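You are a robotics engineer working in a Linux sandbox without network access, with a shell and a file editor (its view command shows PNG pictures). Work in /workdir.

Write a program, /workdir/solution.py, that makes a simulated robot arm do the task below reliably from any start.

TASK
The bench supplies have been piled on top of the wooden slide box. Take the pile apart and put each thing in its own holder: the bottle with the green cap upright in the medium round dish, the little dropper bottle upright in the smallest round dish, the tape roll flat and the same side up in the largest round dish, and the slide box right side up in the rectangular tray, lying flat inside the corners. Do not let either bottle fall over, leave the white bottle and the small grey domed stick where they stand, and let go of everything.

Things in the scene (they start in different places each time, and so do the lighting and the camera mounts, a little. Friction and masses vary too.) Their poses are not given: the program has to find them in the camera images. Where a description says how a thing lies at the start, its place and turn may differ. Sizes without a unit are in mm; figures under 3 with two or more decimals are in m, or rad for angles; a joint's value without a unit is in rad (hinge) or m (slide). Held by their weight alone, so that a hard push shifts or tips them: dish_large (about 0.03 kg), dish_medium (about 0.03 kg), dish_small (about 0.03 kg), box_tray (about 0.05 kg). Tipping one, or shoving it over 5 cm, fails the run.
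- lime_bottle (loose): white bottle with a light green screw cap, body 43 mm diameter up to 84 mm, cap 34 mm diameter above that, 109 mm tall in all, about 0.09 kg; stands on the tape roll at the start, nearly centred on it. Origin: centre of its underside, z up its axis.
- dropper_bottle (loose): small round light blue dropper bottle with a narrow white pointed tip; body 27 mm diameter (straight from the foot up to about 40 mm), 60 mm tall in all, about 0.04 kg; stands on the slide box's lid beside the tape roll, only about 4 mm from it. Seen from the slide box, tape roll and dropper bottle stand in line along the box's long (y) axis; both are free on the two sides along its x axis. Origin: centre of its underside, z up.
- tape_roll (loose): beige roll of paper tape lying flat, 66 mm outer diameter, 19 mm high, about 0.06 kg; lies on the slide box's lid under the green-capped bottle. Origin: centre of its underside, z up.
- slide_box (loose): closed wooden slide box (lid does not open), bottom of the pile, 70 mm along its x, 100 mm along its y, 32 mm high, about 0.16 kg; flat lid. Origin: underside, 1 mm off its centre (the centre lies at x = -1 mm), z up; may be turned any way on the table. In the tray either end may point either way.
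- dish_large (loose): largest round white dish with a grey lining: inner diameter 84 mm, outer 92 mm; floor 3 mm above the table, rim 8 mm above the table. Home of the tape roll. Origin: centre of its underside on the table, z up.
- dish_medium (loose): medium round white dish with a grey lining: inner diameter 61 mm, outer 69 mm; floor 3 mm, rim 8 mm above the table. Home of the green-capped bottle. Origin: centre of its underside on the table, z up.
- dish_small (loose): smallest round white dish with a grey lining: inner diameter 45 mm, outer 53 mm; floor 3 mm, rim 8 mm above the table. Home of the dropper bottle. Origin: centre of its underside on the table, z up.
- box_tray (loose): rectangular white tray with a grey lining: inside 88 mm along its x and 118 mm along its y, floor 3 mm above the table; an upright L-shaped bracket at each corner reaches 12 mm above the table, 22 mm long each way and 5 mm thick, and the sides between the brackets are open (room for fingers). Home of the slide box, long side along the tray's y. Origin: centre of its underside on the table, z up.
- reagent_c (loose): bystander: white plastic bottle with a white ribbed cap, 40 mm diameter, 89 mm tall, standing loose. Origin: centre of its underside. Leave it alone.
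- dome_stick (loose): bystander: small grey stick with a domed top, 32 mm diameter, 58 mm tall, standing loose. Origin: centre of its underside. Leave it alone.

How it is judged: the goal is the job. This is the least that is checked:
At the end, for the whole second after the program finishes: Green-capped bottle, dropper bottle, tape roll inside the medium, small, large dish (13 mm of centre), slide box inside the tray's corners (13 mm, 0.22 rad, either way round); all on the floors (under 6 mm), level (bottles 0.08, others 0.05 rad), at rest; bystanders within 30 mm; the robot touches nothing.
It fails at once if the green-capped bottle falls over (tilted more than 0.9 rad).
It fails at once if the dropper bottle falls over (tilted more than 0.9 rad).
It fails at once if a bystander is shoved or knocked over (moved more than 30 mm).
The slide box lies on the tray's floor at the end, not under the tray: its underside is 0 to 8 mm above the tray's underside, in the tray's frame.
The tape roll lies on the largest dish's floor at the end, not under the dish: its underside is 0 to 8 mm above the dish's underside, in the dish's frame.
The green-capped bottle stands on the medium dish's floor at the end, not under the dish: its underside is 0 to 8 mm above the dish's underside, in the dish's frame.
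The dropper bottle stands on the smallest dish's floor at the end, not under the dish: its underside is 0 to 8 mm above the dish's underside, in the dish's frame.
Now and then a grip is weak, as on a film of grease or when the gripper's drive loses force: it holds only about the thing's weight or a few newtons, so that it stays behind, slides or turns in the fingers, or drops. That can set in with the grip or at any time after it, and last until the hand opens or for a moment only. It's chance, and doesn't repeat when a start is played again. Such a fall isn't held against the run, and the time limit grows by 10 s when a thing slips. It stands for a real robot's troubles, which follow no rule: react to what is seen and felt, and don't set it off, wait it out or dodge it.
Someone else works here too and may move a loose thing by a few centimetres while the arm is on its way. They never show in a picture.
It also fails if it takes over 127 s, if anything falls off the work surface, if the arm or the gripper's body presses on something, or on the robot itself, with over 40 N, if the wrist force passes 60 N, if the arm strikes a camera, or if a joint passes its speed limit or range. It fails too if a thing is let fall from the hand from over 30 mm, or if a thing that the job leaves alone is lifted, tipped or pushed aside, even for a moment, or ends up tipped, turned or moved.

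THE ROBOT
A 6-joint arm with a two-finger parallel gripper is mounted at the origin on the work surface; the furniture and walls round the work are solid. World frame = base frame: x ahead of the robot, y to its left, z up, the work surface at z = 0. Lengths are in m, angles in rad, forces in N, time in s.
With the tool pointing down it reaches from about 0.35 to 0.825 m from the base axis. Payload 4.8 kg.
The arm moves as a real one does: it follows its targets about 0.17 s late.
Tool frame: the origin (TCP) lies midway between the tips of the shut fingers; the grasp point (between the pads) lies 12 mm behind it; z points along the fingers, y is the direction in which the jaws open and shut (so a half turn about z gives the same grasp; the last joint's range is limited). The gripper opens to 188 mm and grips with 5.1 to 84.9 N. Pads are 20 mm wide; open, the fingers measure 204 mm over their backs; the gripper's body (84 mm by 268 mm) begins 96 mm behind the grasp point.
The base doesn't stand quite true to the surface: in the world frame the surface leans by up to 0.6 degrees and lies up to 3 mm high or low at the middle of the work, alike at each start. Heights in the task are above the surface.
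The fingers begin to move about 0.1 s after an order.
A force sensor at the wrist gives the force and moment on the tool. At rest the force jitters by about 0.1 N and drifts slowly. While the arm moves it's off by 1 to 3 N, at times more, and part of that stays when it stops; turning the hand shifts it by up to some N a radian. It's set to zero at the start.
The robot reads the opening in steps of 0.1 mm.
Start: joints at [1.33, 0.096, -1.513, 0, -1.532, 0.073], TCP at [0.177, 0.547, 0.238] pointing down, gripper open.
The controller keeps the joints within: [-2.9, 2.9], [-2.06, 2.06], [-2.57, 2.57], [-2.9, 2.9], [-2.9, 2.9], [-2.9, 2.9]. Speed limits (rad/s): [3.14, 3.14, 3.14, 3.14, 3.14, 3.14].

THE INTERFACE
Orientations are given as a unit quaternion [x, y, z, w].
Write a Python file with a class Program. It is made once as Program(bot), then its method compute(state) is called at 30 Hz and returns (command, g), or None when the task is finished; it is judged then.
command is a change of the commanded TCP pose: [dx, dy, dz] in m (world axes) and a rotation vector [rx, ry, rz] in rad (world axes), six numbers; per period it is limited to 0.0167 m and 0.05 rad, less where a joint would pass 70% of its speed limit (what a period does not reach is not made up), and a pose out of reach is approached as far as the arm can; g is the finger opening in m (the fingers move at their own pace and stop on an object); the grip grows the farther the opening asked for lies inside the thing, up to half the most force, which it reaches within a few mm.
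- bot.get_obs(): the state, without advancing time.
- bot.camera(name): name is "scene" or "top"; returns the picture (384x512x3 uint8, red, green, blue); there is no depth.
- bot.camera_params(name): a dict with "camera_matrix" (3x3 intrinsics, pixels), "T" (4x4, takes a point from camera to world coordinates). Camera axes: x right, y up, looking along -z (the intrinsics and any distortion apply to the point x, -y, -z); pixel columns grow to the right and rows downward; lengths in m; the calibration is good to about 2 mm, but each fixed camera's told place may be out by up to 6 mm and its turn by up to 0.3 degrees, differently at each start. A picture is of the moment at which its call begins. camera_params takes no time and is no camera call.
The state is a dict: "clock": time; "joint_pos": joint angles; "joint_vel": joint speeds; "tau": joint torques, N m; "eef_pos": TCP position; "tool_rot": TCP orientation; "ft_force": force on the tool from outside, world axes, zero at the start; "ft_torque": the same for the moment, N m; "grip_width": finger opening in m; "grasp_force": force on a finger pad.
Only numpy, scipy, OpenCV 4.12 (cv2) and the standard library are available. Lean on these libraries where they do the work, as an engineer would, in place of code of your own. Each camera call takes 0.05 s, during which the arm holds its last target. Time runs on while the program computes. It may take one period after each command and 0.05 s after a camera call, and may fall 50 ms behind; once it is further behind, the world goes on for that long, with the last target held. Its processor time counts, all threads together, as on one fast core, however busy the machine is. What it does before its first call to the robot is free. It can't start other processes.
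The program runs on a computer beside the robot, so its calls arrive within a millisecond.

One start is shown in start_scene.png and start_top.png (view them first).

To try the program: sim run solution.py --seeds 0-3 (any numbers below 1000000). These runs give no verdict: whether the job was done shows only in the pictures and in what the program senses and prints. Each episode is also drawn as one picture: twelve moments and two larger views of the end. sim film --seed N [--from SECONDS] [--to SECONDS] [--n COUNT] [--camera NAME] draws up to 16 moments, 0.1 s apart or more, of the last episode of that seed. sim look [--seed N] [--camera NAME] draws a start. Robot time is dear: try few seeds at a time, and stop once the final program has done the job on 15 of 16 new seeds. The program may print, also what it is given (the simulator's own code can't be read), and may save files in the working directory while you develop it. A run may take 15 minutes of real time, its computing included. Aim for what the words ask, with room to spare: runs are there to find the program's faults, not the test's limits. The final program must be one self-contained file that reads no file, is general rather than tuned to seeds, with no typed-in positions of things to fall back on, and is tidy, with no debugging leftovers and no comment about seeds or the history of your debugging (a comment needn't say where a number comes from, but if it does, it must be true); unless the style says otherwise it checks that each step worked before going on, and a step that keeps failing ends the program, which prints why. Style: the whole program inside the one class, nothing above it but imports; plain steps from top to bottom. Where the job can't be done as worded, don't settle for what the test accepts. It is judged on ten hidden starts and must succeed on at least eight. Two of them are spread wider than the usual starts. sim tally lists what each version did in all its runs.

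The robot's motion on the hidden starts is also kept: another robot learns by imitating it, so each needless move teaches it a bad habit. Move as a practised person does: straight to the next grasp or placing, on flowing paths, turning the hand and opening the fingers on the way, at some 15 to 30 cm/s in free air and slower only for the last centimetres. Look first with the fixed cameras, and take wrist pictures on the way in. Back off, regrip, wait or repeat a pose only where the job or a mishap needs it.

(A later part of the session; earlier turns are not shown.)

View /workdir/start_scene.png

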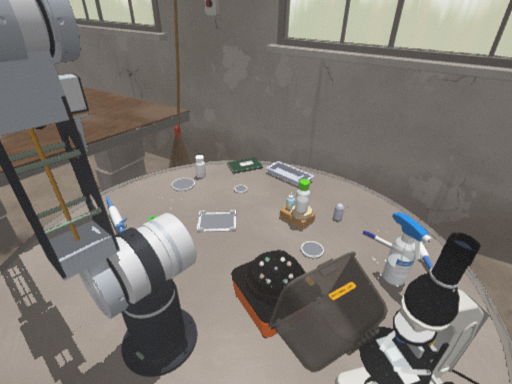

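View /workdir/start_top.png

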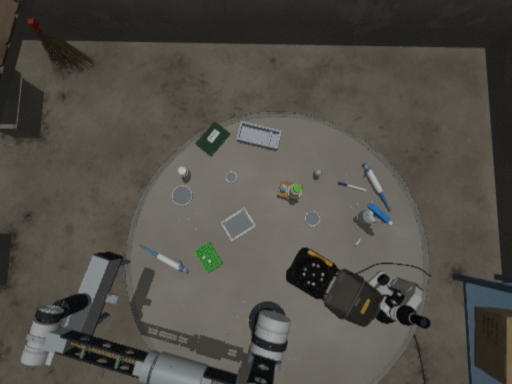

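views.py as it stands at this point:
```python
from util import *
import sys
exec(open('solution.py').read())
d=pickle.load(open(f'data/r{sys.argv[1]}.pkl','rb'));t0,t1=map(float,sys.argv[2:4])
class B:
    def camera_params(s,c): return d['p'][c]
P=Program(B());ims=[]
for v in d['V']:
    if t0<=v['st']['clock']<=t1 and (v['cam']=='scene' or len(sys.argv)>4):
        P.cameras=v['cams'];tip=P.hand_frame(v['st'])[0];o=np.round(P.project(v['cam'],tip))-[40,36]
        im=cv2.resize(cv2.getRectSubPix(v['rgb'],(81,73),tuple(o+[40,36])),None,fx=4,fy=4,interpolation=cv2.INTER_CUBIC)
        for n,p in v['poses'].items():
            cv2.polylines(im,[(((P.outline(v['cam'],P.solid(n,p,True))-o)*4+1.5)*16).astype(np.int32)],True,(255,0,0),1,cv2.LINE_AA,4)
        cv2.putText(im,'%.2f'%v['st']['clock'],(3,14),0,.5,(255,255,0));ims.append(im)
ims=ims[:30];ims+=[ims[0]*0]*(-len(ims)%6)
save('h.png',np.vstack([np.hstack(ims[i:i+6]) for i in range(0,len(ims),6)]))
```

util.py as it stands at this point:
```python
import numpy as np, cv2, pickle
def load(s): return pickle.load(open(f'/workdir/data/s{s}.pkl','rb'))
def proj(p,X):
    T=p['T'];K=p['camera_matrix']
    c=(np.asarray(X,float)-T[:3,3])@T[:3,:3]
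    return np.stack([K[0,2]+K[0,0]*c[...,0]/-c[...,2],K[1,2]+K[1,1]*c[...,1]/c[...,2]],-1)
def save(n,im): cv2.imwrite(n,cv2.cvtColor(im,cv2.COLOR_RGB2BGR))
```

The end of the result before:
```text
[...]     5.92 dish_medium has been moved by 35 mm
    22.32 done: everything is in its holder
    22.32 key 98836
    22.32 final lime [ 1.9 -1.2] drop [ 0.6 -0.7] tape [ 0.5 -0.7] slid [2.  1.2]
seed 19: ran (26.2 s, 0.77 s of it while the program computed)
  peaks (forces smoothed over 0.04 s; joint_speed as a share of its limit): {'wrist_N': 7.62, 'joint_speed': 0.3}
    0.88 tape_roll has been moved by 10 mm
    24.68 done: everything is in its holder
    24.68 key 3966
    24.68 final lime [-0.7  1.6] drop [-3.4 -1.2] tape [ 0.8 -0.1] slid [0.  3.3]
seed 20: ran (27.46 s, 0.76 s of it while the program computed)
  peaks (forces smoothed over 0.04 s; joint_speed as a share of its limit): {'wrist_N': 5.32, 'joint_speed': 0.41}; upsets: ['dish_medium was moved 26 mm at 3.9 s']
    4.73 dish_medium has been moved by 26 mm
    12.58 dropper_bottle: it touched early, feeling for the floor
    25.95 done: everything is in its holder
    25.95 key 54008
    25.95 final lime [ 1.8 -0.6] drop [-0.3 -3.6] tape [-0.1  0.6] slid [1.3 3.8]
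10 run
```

```bash
cd /workdir; python3 views.py 28280 8.3 13 all; cp h.png h0.png; python3 views.py 51162 14.2 19 all; cp h.png h1.png; python3 - <<'E'
from util import *
for k,a,b in((54008,12.0,13.2),(28280,10.7,12.0),(51162,27.3,27.9)):
    L=pickle.load(open(f'data/r{k}.pkl','rb'))['L'];print(k)
    for l in L:
        s=l['st']
        if a<s['clock']<b: print('%.3f w %.2f g %.2f F %.1f z %.1f due %.1f trim %.1f f %s'%(s['clock'],s['grip_width']*1e3,l['g']*1e3,s['grasp_force'],l['hand'][2]*1e3,l['due'][2]*1e3,l['trim'][2]*1e3,np.round(s['ft_force'],1)))
    print([(n[2],np.round(n[4]*1e3,1)) for n in pickle.load(open(f'data/r{k}.pkl','rb'))['N'] if n[1]=='pick'])
E
```

View /workdir/h0.png

View /workdir/h1.png

```text
54008
12.033 w 26.52 g 25.91 F 24.8 z 52.9 due 51.3 trim -3.5 f [ 0.7 -0.4  0.5]
12.067 w 26.52 g 25.91 F 24.8 z 49.4 due 47.7 trim -3.5 f [0.3 0.6 0.4]
12.100 w 26.52 g 25.91 F 24.8 z 46.0 due 44.1 trim -3.5 f [ 1.8  1.2 -0.2]
12.133 w 26.52 g 25.91 F 24.8 z 42.7 due 40.7 trim -3.5 f [ 1.7  0.7 -0.5]
12.217 w 26.52 g 25.91 F 24.8 z 34.7 due 33.3 trim -3.5 f [ 1.1 -0.5 -0.5]
12.250 w 26.52 g 25.91 F 24.8 z 31.8 due 30.7 trim -3.5 f [ 0.5  0.4 -0.4]
12.283 w 26.52 g 25.91 F 24.8 z 29.3 due 28.3 trim -3.5 f [ 0.1 -0.1 -0.7]
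12.317 w 26.52 g 25.91 F 24.8 z 27.1 due 26.0 trim -3.5 f [ 0.3  0.3 -0.3]
12.350 w 26.52 g 25.91 F 24.8 z 25.1 due 23.7 trim -3.5 f [ 0.6 -0.6 -0.4]
12.383 w 26.52 g 25.91 F 24.8 z 23.4 due 21.6 trim -3.5 f [ 0.3 -0.  -0.4]
12.417 w 26.52 g 25.91 F 24.8 z 22.0 due 19.7 trim -3.5 f [ 0.2 -0.1 -1.2]
12.450 w 26.52 g 25.91 F 24.8 z 20.7 due 18.0 trim -3.5 f [-0.4  0.1 -0.8]
12.483 w 26.52 g 25.91 F 24.8 z 19.5 due 16.5 trim -3.5 f [ 0.1  0.1 -1. ]
12.517 w 26.52 g 25.91 F 24.8 z 18.2 due 15.3 trim -3.5 f [ 0.3  0.3 -1.1]
12.550 w 26.52 g 25.91 F 24.8 z 16.9 due 14.3 trim -3.5 f [ 0.1  0.5 -0.7]
12.583 w 26.52 g 25.91 F 24.8 z 15.7 due 13.5 trim -3.5 f [-0.   0.  -0.7]
12.667 w 26.52 g 25.91 F 24.8 z 13.6 due 12.2 trim -3.5 f [ 0.2 -0.  -0.7]
12.700 w 26.52 g 25.91 F 24.8 z 13.1 due 11.9 trim -3.5 f [ 0.4 -0.  -0.8]
12.733 w 26.52 g 25.91 F 24.8 z 12.7 due 11.8 trim -3.5 f [ 0.2 -0.2 -0.8]
12.767 w 26.52 g 25.91 F 24.8 z 12.4 due 11.7 trim -3.5 f [ 0.3  0.  -0.6]
12.800 w 26.52 g 25.91 F 24.8 z 12.2 due 11.7 trim -3.5 f [ 0.1  0.1 -0.5]
12.833 w 26.52 g 25.91 F 24.7 z 12.0 due 11.7 trim -3.5 f [0.  0.5 1.5]
12.867 w 26.52 g 25.91 F 24.7 z 12.0 due 11.7 trim -3.5 f [0.1 0.1 1.5]
12.900 w 26.52 g 50.31 F 24.8 z 12.0 due 12.0 trim -3.5 f [0.1 0.1 2. ]
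12.983 w 26.52 g 50.31 F 24.8 z 12.0 due 12.0 trim -3.5 f [ 0.2 -0.   3.4]
13.017 w 26.52 g 50.31 F 24.8 z 12.0 due 12.0 trim -3.5 f [ 0.2 -0.   3.7]
13.050 w 26.52 g 50.31 F 24.7 z 12.0 due 12.0 trim -3.5 f [0.1 0.3 4.7]
13.083 w 29.22 g 50.31 F 0.0 z 11.6 due 12.0 trim -3.5 f [0.4 0.3 0.4]
13.117 w 34.63 g 50.31 F 0.0 z 11.0 due 12.0 trim -3.5 f [-0.7  0.8 -0.9]
13.150 w 41.39 g 50.31 F 0.0 z 10.9 due 12.0 trim -3.5 f [-0.3  0.3 -0.4]
13.183 w 45.86 g 50.31 F 0.0 z 11.0 due 12.0 trim -3.5 f [-0.1  0.3  0.3]
[('lime_bottle', array([  0. ,   0. , -35.9,   0. ])), ('dropper_bottle', array([-0.2,  0. , -9.7,  0. ])), ('tape_roll', array([-0.3,  0. , -8.1,  0. ])), ('slide_box', array([ 4.0000e-01,  0.0000e+00, -1.0300e+01, -1.5708e+03]))]
28280
10.708 w 42.54 g 42.03 F 23.3 z 81.5 due 82.0 trim -4.0 f [ 0.5  0.4 -2.3]
10.742 w 42.54 g 42.03 F 23.3 z 77.1 due 76.7 trim -4.0 f [-0.7  0.7 -0.4]
10.775 w 42.54 g 42.03 F 23.3 z 72.6 due 71.8 trim -4.0 f [-0.5  0.9 -0.8]
10.808 w 42.54 g 42.03 F 23.3 z 68.0 due 67.1 trim -4.0 f [-0.8  0.7 -0.7]
10.842 w 42.54 g 42.03 F 23.3 z 63.8 due 63.0 trim -4.0 f [-1.   0.2 -0.6]
10.875 w 42.54 g 42.03 F 23.3 z 60.0 due 59.3 trim -4.0 f [-1.   0.3 -0.7]
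10.908 w 42.54 g 42.03 F 23.3 z 56.6 due 56.1 trim -4.0 f [-0.8  0.7 -0.8]
10.942 w 42.54 g 42.03 F 23.3 z 53.6 due 53.2 trim -4.0 f [-1.   1.3 -0.4]
11.025 w 42.54 g 42.03 F 23.3 z 46.8 due 47.2 trim -4.0 f [-0.9 -0.2 -2.4]
11.058 w 42.54 g 42.03 F 23.3 z 44.5 due 44.9 trim -4.0 f [-0.7 -0.5 -2.3]
11.092 w 42.54 g 42.03 F 23.3 z 42.7 due 42.9 trim -4.0 f [-0.8 -0.4 -1.2]
11.125 w 42.54 g 42.03 F 23.3 z 40.9 due 41.0 trim -4.0 f [-0.6  0.  -1. ]
11.158 w 42.54 g 42.03 F 23.3 z 39.3 due 39.4 trim -4.0 f [-0.7  0.5 -1.4]
11.192 w 42.54 g 42.03 F 23.3 z 39.1 due 39.1 trim -4.0 f [0.4 0.7 5.2]
11.275 w 42.54 g 42.03 F 23.3 z 38.9 due 39.1 trim -4.0 f [-0.4  1.6 16.4]
11.308 w 42.54 g 42.03 F 23.3 z 38.9 due 39.1 trim -4.0 f [-0.3  1.7 17.3]
11.342 w 42.54 g 42.03 F 23.3 z 38.9 due 39.1 trim -4.0 f [-0.5  2.  16.8]
11.375 w 42.54 g 42.03 F 23.3 z 38.9 due 39.1 trim -4.0 f [-0.6  1.9 17.1]
11.408 w 42.54 g 42.03 F 23.3 z 38.9 due 39.1 trim -4.0 f [-0.6  1.9 16.9]
11.442 w 42.54 g 42.03 F 23.3 z 38.9 due 39.1 trim -4.0 f [-0.3  1.8 16.7]
11.475 w 42.54 g 42.03 F 23.3 z 38.9 due 39.1 trim -4.0 f [ 0.1  1.6 16.5]
11.508 w 42.54 g 42.03 F 23.3 z 38.9 due 39.1 trim -4.0 f [ 0.1  1.5 16.5]
11.542 w 42.54 g 42.03 F 23.3 z 38.9 due 39.1 trim -4.0 f [ 0.2  1.4 16.6]
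11.575 w 42.54 g 42.03 F 23.3 z 38.9 due 38.9 trim -4.0 f [ 0.1  1.4 16.6]
11.608 w 42.54 g 42.03 F 23.3 z 38.9 due 38.7 trim -4.0 f [ 0.   1.4 16.6]
11.642 w 42.54 g 42.03 F 23.3 z 38.9 due 38.3 trim -4.0 f [ 0.1  1.4 16.6]
11.675 w 42.54 g 42.03 F 23.3 z 38.9 due 37.7 trim -4.0 f [ 0.1  1.4 16.6]
11.708 w 42.54 g 42.03 F 23.3 z 38.9 due 37.0 trim -4.0 f [-0.2  1.6 16.7]
11.742 w 42.54 g 42.03 F 23.3 z 38.9 due 36.2 trim -4.0 f [-0.9  1.9 17.3]
11.775 w 42.54 g 42.03 F 23.3 z 38.8 due 35.4 trim -4.0 f [-0.9  2.3 19. ]
11.808 w 42.54 g 66.43 F 23.3 z 38.8 due 38.8 trim -4.0 f [-1.3  2.6 21.2]
11.892 w 42.54 g 66.43 F 23.3 z 38.6 due 38.8 trim -4.0 f [-1.6  3.2 24.2]
11.925 w 42.54 g 66.43 F 23.3 z 38.6 due 38.8 trim -4.0 f [-1.9  3.3 23.5]
11.958 w 42.54 g 66.43 F 23.3 z 38.6 due 38.8 trim -4.0 f [-1.9  3.  22.9]
11.992 w 45.34 g 66.43 F 0.0 z 36.7 due 38.8 trim -4.0 f [ 1.7  4.2 -1.1]
[('lime_bottle', array([  1.3,   0. , -36. ,   0. ])), ('lime_bottle', array([ -1.5,   0. , -31.5,   0. ])), ('dropper_bottle', array([ -1.5,   0. , -31.5,   0. ])), ('lime_bottle', array([ -1.5,   0. , -31.5,   0. ])), ('dropper_bottle', array([ -2.5,   0. , -10.1,   0. ])), ('tape_roll', array([ 2.1,  0. , -7.5,  0. ])), ('slide_box', array([ 0.2,  0. , -9.2,  0. ]))]
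51162
27.350 w 100.05 g 99.54 F 21.6 z 48.4 due 47.1 trim -3.6 f [ 1.6 -2.7 -1.5]
27.383 w 100.05 g 99.54 F 21.5 z 45.4 due 44.0 trim -3.6 f [ 2.5 -2.6 -3.8]
27.417 w 99.94 g 99.54 F 13.5 z 42.9 due 40.9 trim -3.6 f [-0.1 -0.4 -1.3]
27.450 w 99.94 g 99.54 F 14.4 z 40.4 due 37.8 trim -3.6 f [ 0.9 -0.7 -0.1]
27.483 w 99.84 g 99.54 F 10.3 z 37.6 due 35.0 trim -3.6 f [ 1.  -1.1 -1. ]
27.517 w 99.74 g 96.84 F 0.0 z 34.7 due 32.3 trim -3.6 f [-0.5 -1.1 -0.5]
27.550 w 99.63 g 96.84 F 0.8 z 33.3 due 29.8 trim -3.6 f [-0.1  5.2  6.2]
27.583 w 99.63 g 123.84 F 9.8 z 31.1 due 31.1 trim -3.6 f [0.7 0.  2.1]
27.667 w 99.53 g 123.84 F 41.0 z 26.1 due 31.1 trim -3.6 f [0.1 1.4 4.6]
27.700 w 99.63 g 123.84 F 40.7 z 25.0 due 31.1 trim -3.6 f [0.6 1.  3.5]
27.733 w 99.63 g 123.84 F 40.6 z 24.4 due 31.1 trim -3.6 f [-0.2  0.3 -3. ]
27.767 w 102.34 g 123.84 F 0.0 z 24.8 due 31.1 trim -3.6 f [-0.5  0.2  0.6]
27.800 w 107.85 g 123.84 F 0.0 z 25.0 due 31.1 trim -3.6 f [-0.4 -0.   0.6]
27.833 w 114.61 g 123.84 F 0.0 z 24.6 due 31.1 trim -3.6 f [-0.5  0.3 -0.5]
27.867 w 119.29 g 123.84 F 0.0 z 24.6 due 31.1 trim -3.6 f [-0.5  0.4 -1.2]
[('lime_bottle', array([  0.2,   0. , -35.9,   0. ])), ('dropper_bottle', array([ -0.1,   0. , -10. ,   0. ])), ('tape_roll', array([ -0.1,   0. , -10. ,   0. ])), ('dropper_bottle', array([ -0.1,   0. , -10. ,   0. ])), ('tape_roll', array([ 0. ,  0. , -8.3,  0. ])), ('tape_roll', array([-0.1,  0. , -7.2,  0. ])), ('slide_box', array([ 0.1,  0. , -9.9,  0. ]))]
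```

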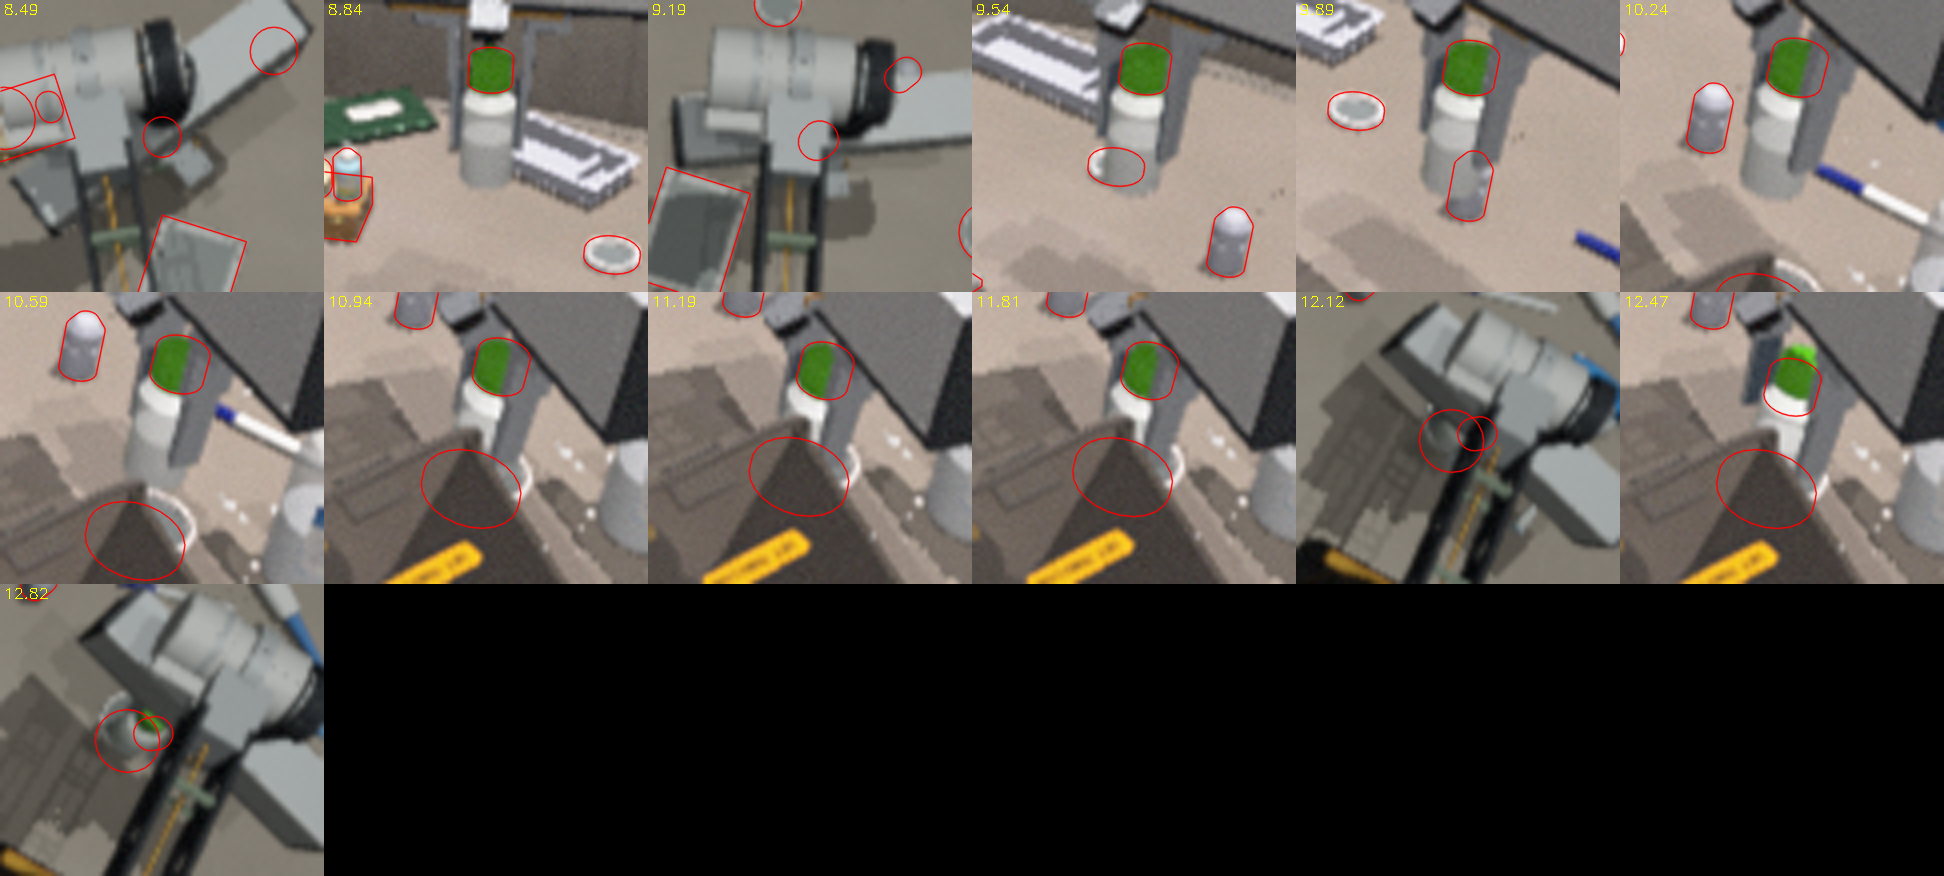

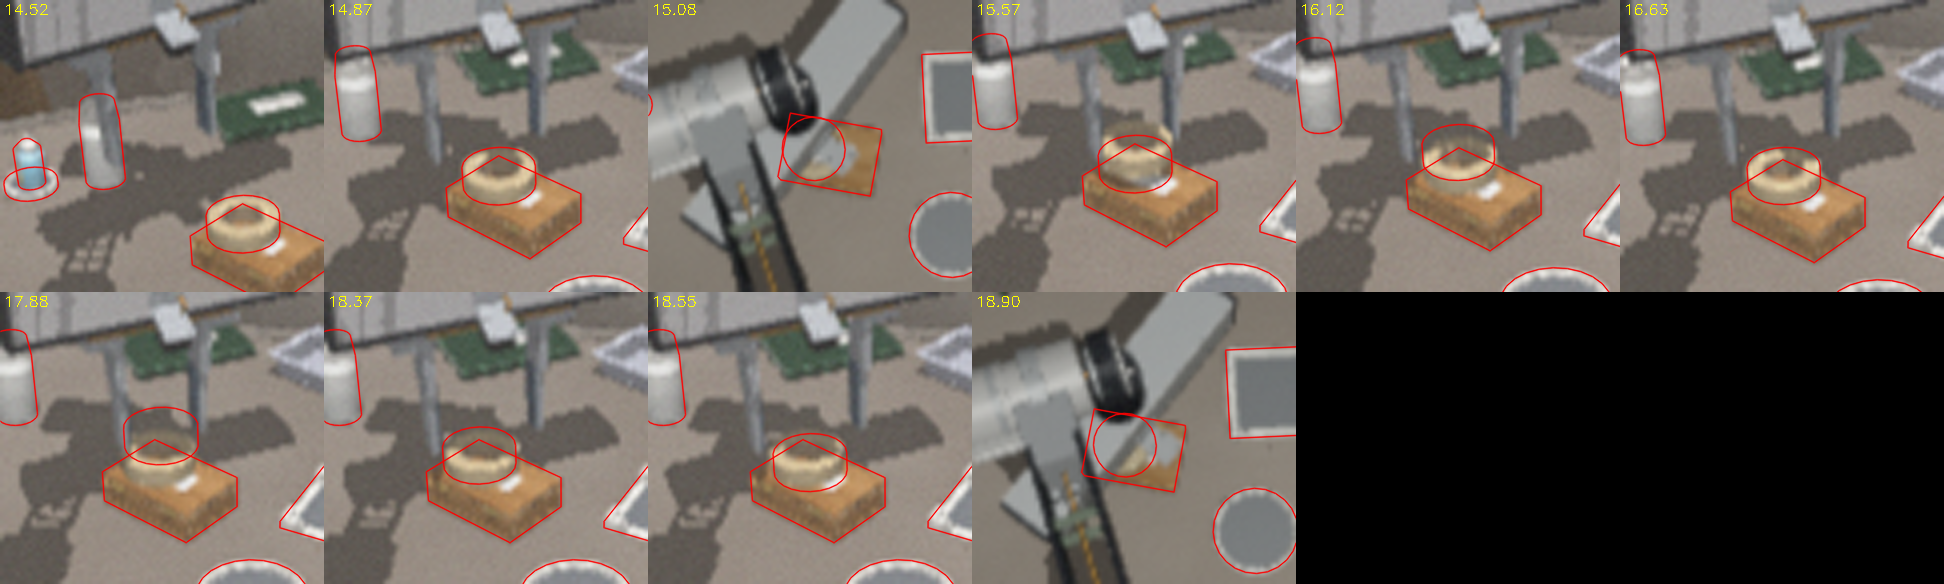

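```bash
cd /workdir; python3 - <<'E'
from util import *
d=pickle.load(open('data/r51162.pkl','rb'))
for l in d['L']:
    s=l['st']
    if 14.8<s['clock']<16.2: print('%.3f w %.1f g %.1f F %.1f'%(s['clock'],s['grip_width']*1e3,l['g']*1e3,s['grasp_force']),np.round(l['hand'],3),np.round(s['ft_force'],1))
for n in d['N']:
    if n[1]=='pick':print(n[:4])
    if n[1]=='track' and n[2] in('dropper_bottle','dish_small') and 11<n[0]<22: print('%.2f'%n[0],n[2],n[3],np.round(n[4][:2]*1e3,1),None if n[5] is None else (np.round(n[5][:2]*1e3,1),round(n[6],2),round(n[7],2)))
E
```

```text
14.833 w 90.0 g 90.0 F 0.0 [0.543 0.152 0.074 0.954] [0.2 0.3 0.4]
14.867 w 90.0 g 90.0 F 0.0 [0.543 0.148 0.07  0.944] [ 0.8 -1.5 -0.4]
14.950 w 90.0 g 51.0 F 0.0 [0.543 0.142 0.063 0.928] [-1.2 -0.8  0.7]
14.983 w 90.0 g 51.0 F 0.0 [0.544 0.141 0.06  0.925] [-0.5 -0.5  1.1]
15.017 w 90.0 g 51.0 F 0.0 [0.544 0.14  0.057 0.922] [-0.4 -0.9  1.1]
15.050 w 90.0 g 51.0 F 0.0 [0.544 0.139 0.054 0.921] [-0.2 -1.1  1. ]
15.083 w 87.3 g 51.0 F 0.0 [0.544 0.139 0.051 0.919] [ 1.  -0.6  0.2]
15.167 w 71.3 g 51.0 F 0.0 [0.543 0.138 0.045 0.918] [-0.3 -0.3 -0.5]
15.200 w 64.5 g 51.0 F 44.2 [0.543 0.138 0.044 0.917] [-1.4  1.3 14.6]
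15.233 w 64.1 g 51.0 F 42.5 [0.543 0.138 0.044 0.917] [-0.2  0.5  3. ]
15.267 w 64.1 g 51.0 F 42.5 [0.543 0.138 0.044 0.917] [-0.3  0.8  3. ]
15.300 w 64.1 g 51.0 F 42.5 [0.543 0.138 0.044 0.917] [0.1 0.8 2.9]
15.333 w 64.1 g 51.0 F 42.4 [0.543 0.138 0.044 0.917] [0.3 0.6 0.8]
15.367 w 64.1 g 51.0 F 42.5 [0.543 0.137 0.045 0.917] [ 2.4  0.8 -4.4]
15.400 w 64.1 g 51.0 F 42.4 [0.542 0.137 0.047 0.917] [-0.5 -0.2 -3.4]
15.433 w 64.1 g 51.0 F 42.4 [0.54  0.136 0.05  0.917] [-0.3  0.2 -0.9]
15.467 w 64.1 g 90.0 F 42.5 [0.54  0.136 0.054 0.918] [-4.  -1.6  1.5]
15.500 w 64.1 g 90.0 F 42.4 [0.541 0.136 0.057 0.918] [ 1.  -0.9  0.8]
15.533 w 64.1 g 90.0 F 42.5 [0.542 0.136 0.06  0.918] [ 0.7 -0.3  1.3]
15.567 w 64.1 g 90.0 F 42.5 [0.543 0.137 0.061 0.918] [ 0.1 -0.3  1.2]
15.650 w 75.5 g 90.0 F 0.0 [0.545 0.137 0.061 0.918] [-0.1  0.4 -1.5]
15.683 w 82.3 g 90.0 F 0.0 [0.545 0.137 0.061 0.918] [-0.3 -0.2  0.6]
15.717 w 86.1 g 90.0 F 0.0 [0.546 0.138 0.061 0.918] [-0.4 -0.   1.2]
15.750 w 88.1 g 90.0 F 0.0 [0.547 0.138 0.059 0.918] [-0.3  0.9  0.4]
15.783 w 89.0 g 90.0 F 0.0 [0.547 0.138 0.057 0.918] [ 0.3  0.6 -0.8]
15.817 w 89.5 g 90.0 F 0.0 [0.546 0.138 0.056 0.918] [-0.8  1.2 -0.6]
15.850 w 89.8 g 90.0 F 0.0 [0.545 0.138 0.055 0.917] [-0.1  0.5 -0.9]
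15.883 w 89.9 g 90.0 F 0.0 [0.545 0.137 0.054 0.917] [-0.5  0.2 -1. ]
15.917 w 90.0 g 90.0 F 0.0 [0.544 0.137 0.054 0.917] [-0.3  0.4 -0.8]
15.950 w 90.0 g 90.0 F 0.0 [0.544 0.137 0.054 0.917] [-0.3  0.5  0.4]
15.983 w 90.0 g 90.0 F 0.0 [0.543 0.137 0.054 0.917] [-0.2  0.5 -1.6]
16.017 w 90.0 g 90.0 F 0.0 [0.542 0.137 0.055 0.916] [-0.8  0.3 -2.5]
16.050 w 90.0 g 90.0 F 0.0 [0.542 0.136 0.057 0.915] [-6.  -1.6  0.4]
16.083 w 90.0 g 90.0 F 0.0 [0.544 0.137 0.06  0.915] [-1.5 -0.2 -0.1]
16.117 w 90.0 g 90.0 F 0.0 [0.548 0.139 0.062 0.914] [-0.6 -1.2  0.7]
(4.1833, 'pick', 'lime_bottle', True)
(10.0833, 'pick', 'dropper_bottle', True)
11.30 dish_small scene [555.  394.5] (array([556.3, 395.3]), np.float32(1.0), np.float32(0.88))
11.65 dish_small top [554.7 394.4] (array([554.6, 394.4]), np.float32(1.0), np.float32(0.89))
12.00 dish_small scene [554.5 394.3] (array([555.5, 394.7]), np.float32(1.0), np.float32(0.84))
12.35 dish_small scene [554.5 394.4] (array([555.5, 394.7]), np.float32(1.0), np.float32(0.84))
12.80 dish_small scene [554.5 394.3] (array([555.5, 394.7]), np.float32(1.0), np.float32(0.84))
13.12 dropper_bottle top [555.4 393.7] None
13.47 dropper_bottle scene [555.4 393.7] None
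14.52 dish_small scene [554.6 394.5] (array([555.5, 394.7]), np.float32(1.0), np.float32(0.84))
14.87 dropper_bottle scene [551.1 386.2] (array([551.1, 386.2]), np.float32(1.0), np.float32(0.62))
(14.95, 'pick', 'tape_roll', False)
15.08 dropper_bottle top [553.8 389.7] (array([555. , 391.1]), np.float32(1.0), np.float32(0.49))
15.08 dish_small top [554.6 394.3] (array([554.6, 394.4]), np.float32(1.0), np.float32(0.89))
(15.1667, 'pick', 'dropper_bottle', False)
16.12 dish_small scene [554.6 394.3] (array([555.5, 394.7]), np.float32(1.0), np.float32(0.84))
16.63 dropper_bottle scene [554.2 390.1] (array([552.3, 387.8]), np.float32(1.0), np.float32(0.63))
(17.2833, 'pick', 'tape_roll', True)
18.55 dish_small scene [554.5 394.3] (array([555.5, 394.7]), np.float32(1.0), np.float32(0.84))
18.55 dropper_bottle scene [554.4 390.3] (array([553. , 388.5]), np.float32(1.0), np.float32(0.63))
19.60 dropper_bottle scene [553.8 389.8] (array([551.4, 387.2]), np.float32(1.0), np.float32(0.63))
20.02 dish_small scene [554.4 394.2] (array([555.5, 394.7]), np.float32(1.0), np.float32(0.84))
20.37 dropper_bottle top [553.3 389.1] (array([554.2, 390. ]), np.float32(1.0), np.float32(0.49))
21.07 dropper_bottle scene [553.6 389.3] (array([552.1, 387.6]), np.float32(1.0), np.float32(0.63))
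21.42 dish_small scene [554.3 393.8] (array([555.5, 394.7]), np.float32(1.0), np.float32(0.84))
(21.9, 'pick', 'tape_roll', True)
(26.0667, 'pick', 'slide_box', True)
```

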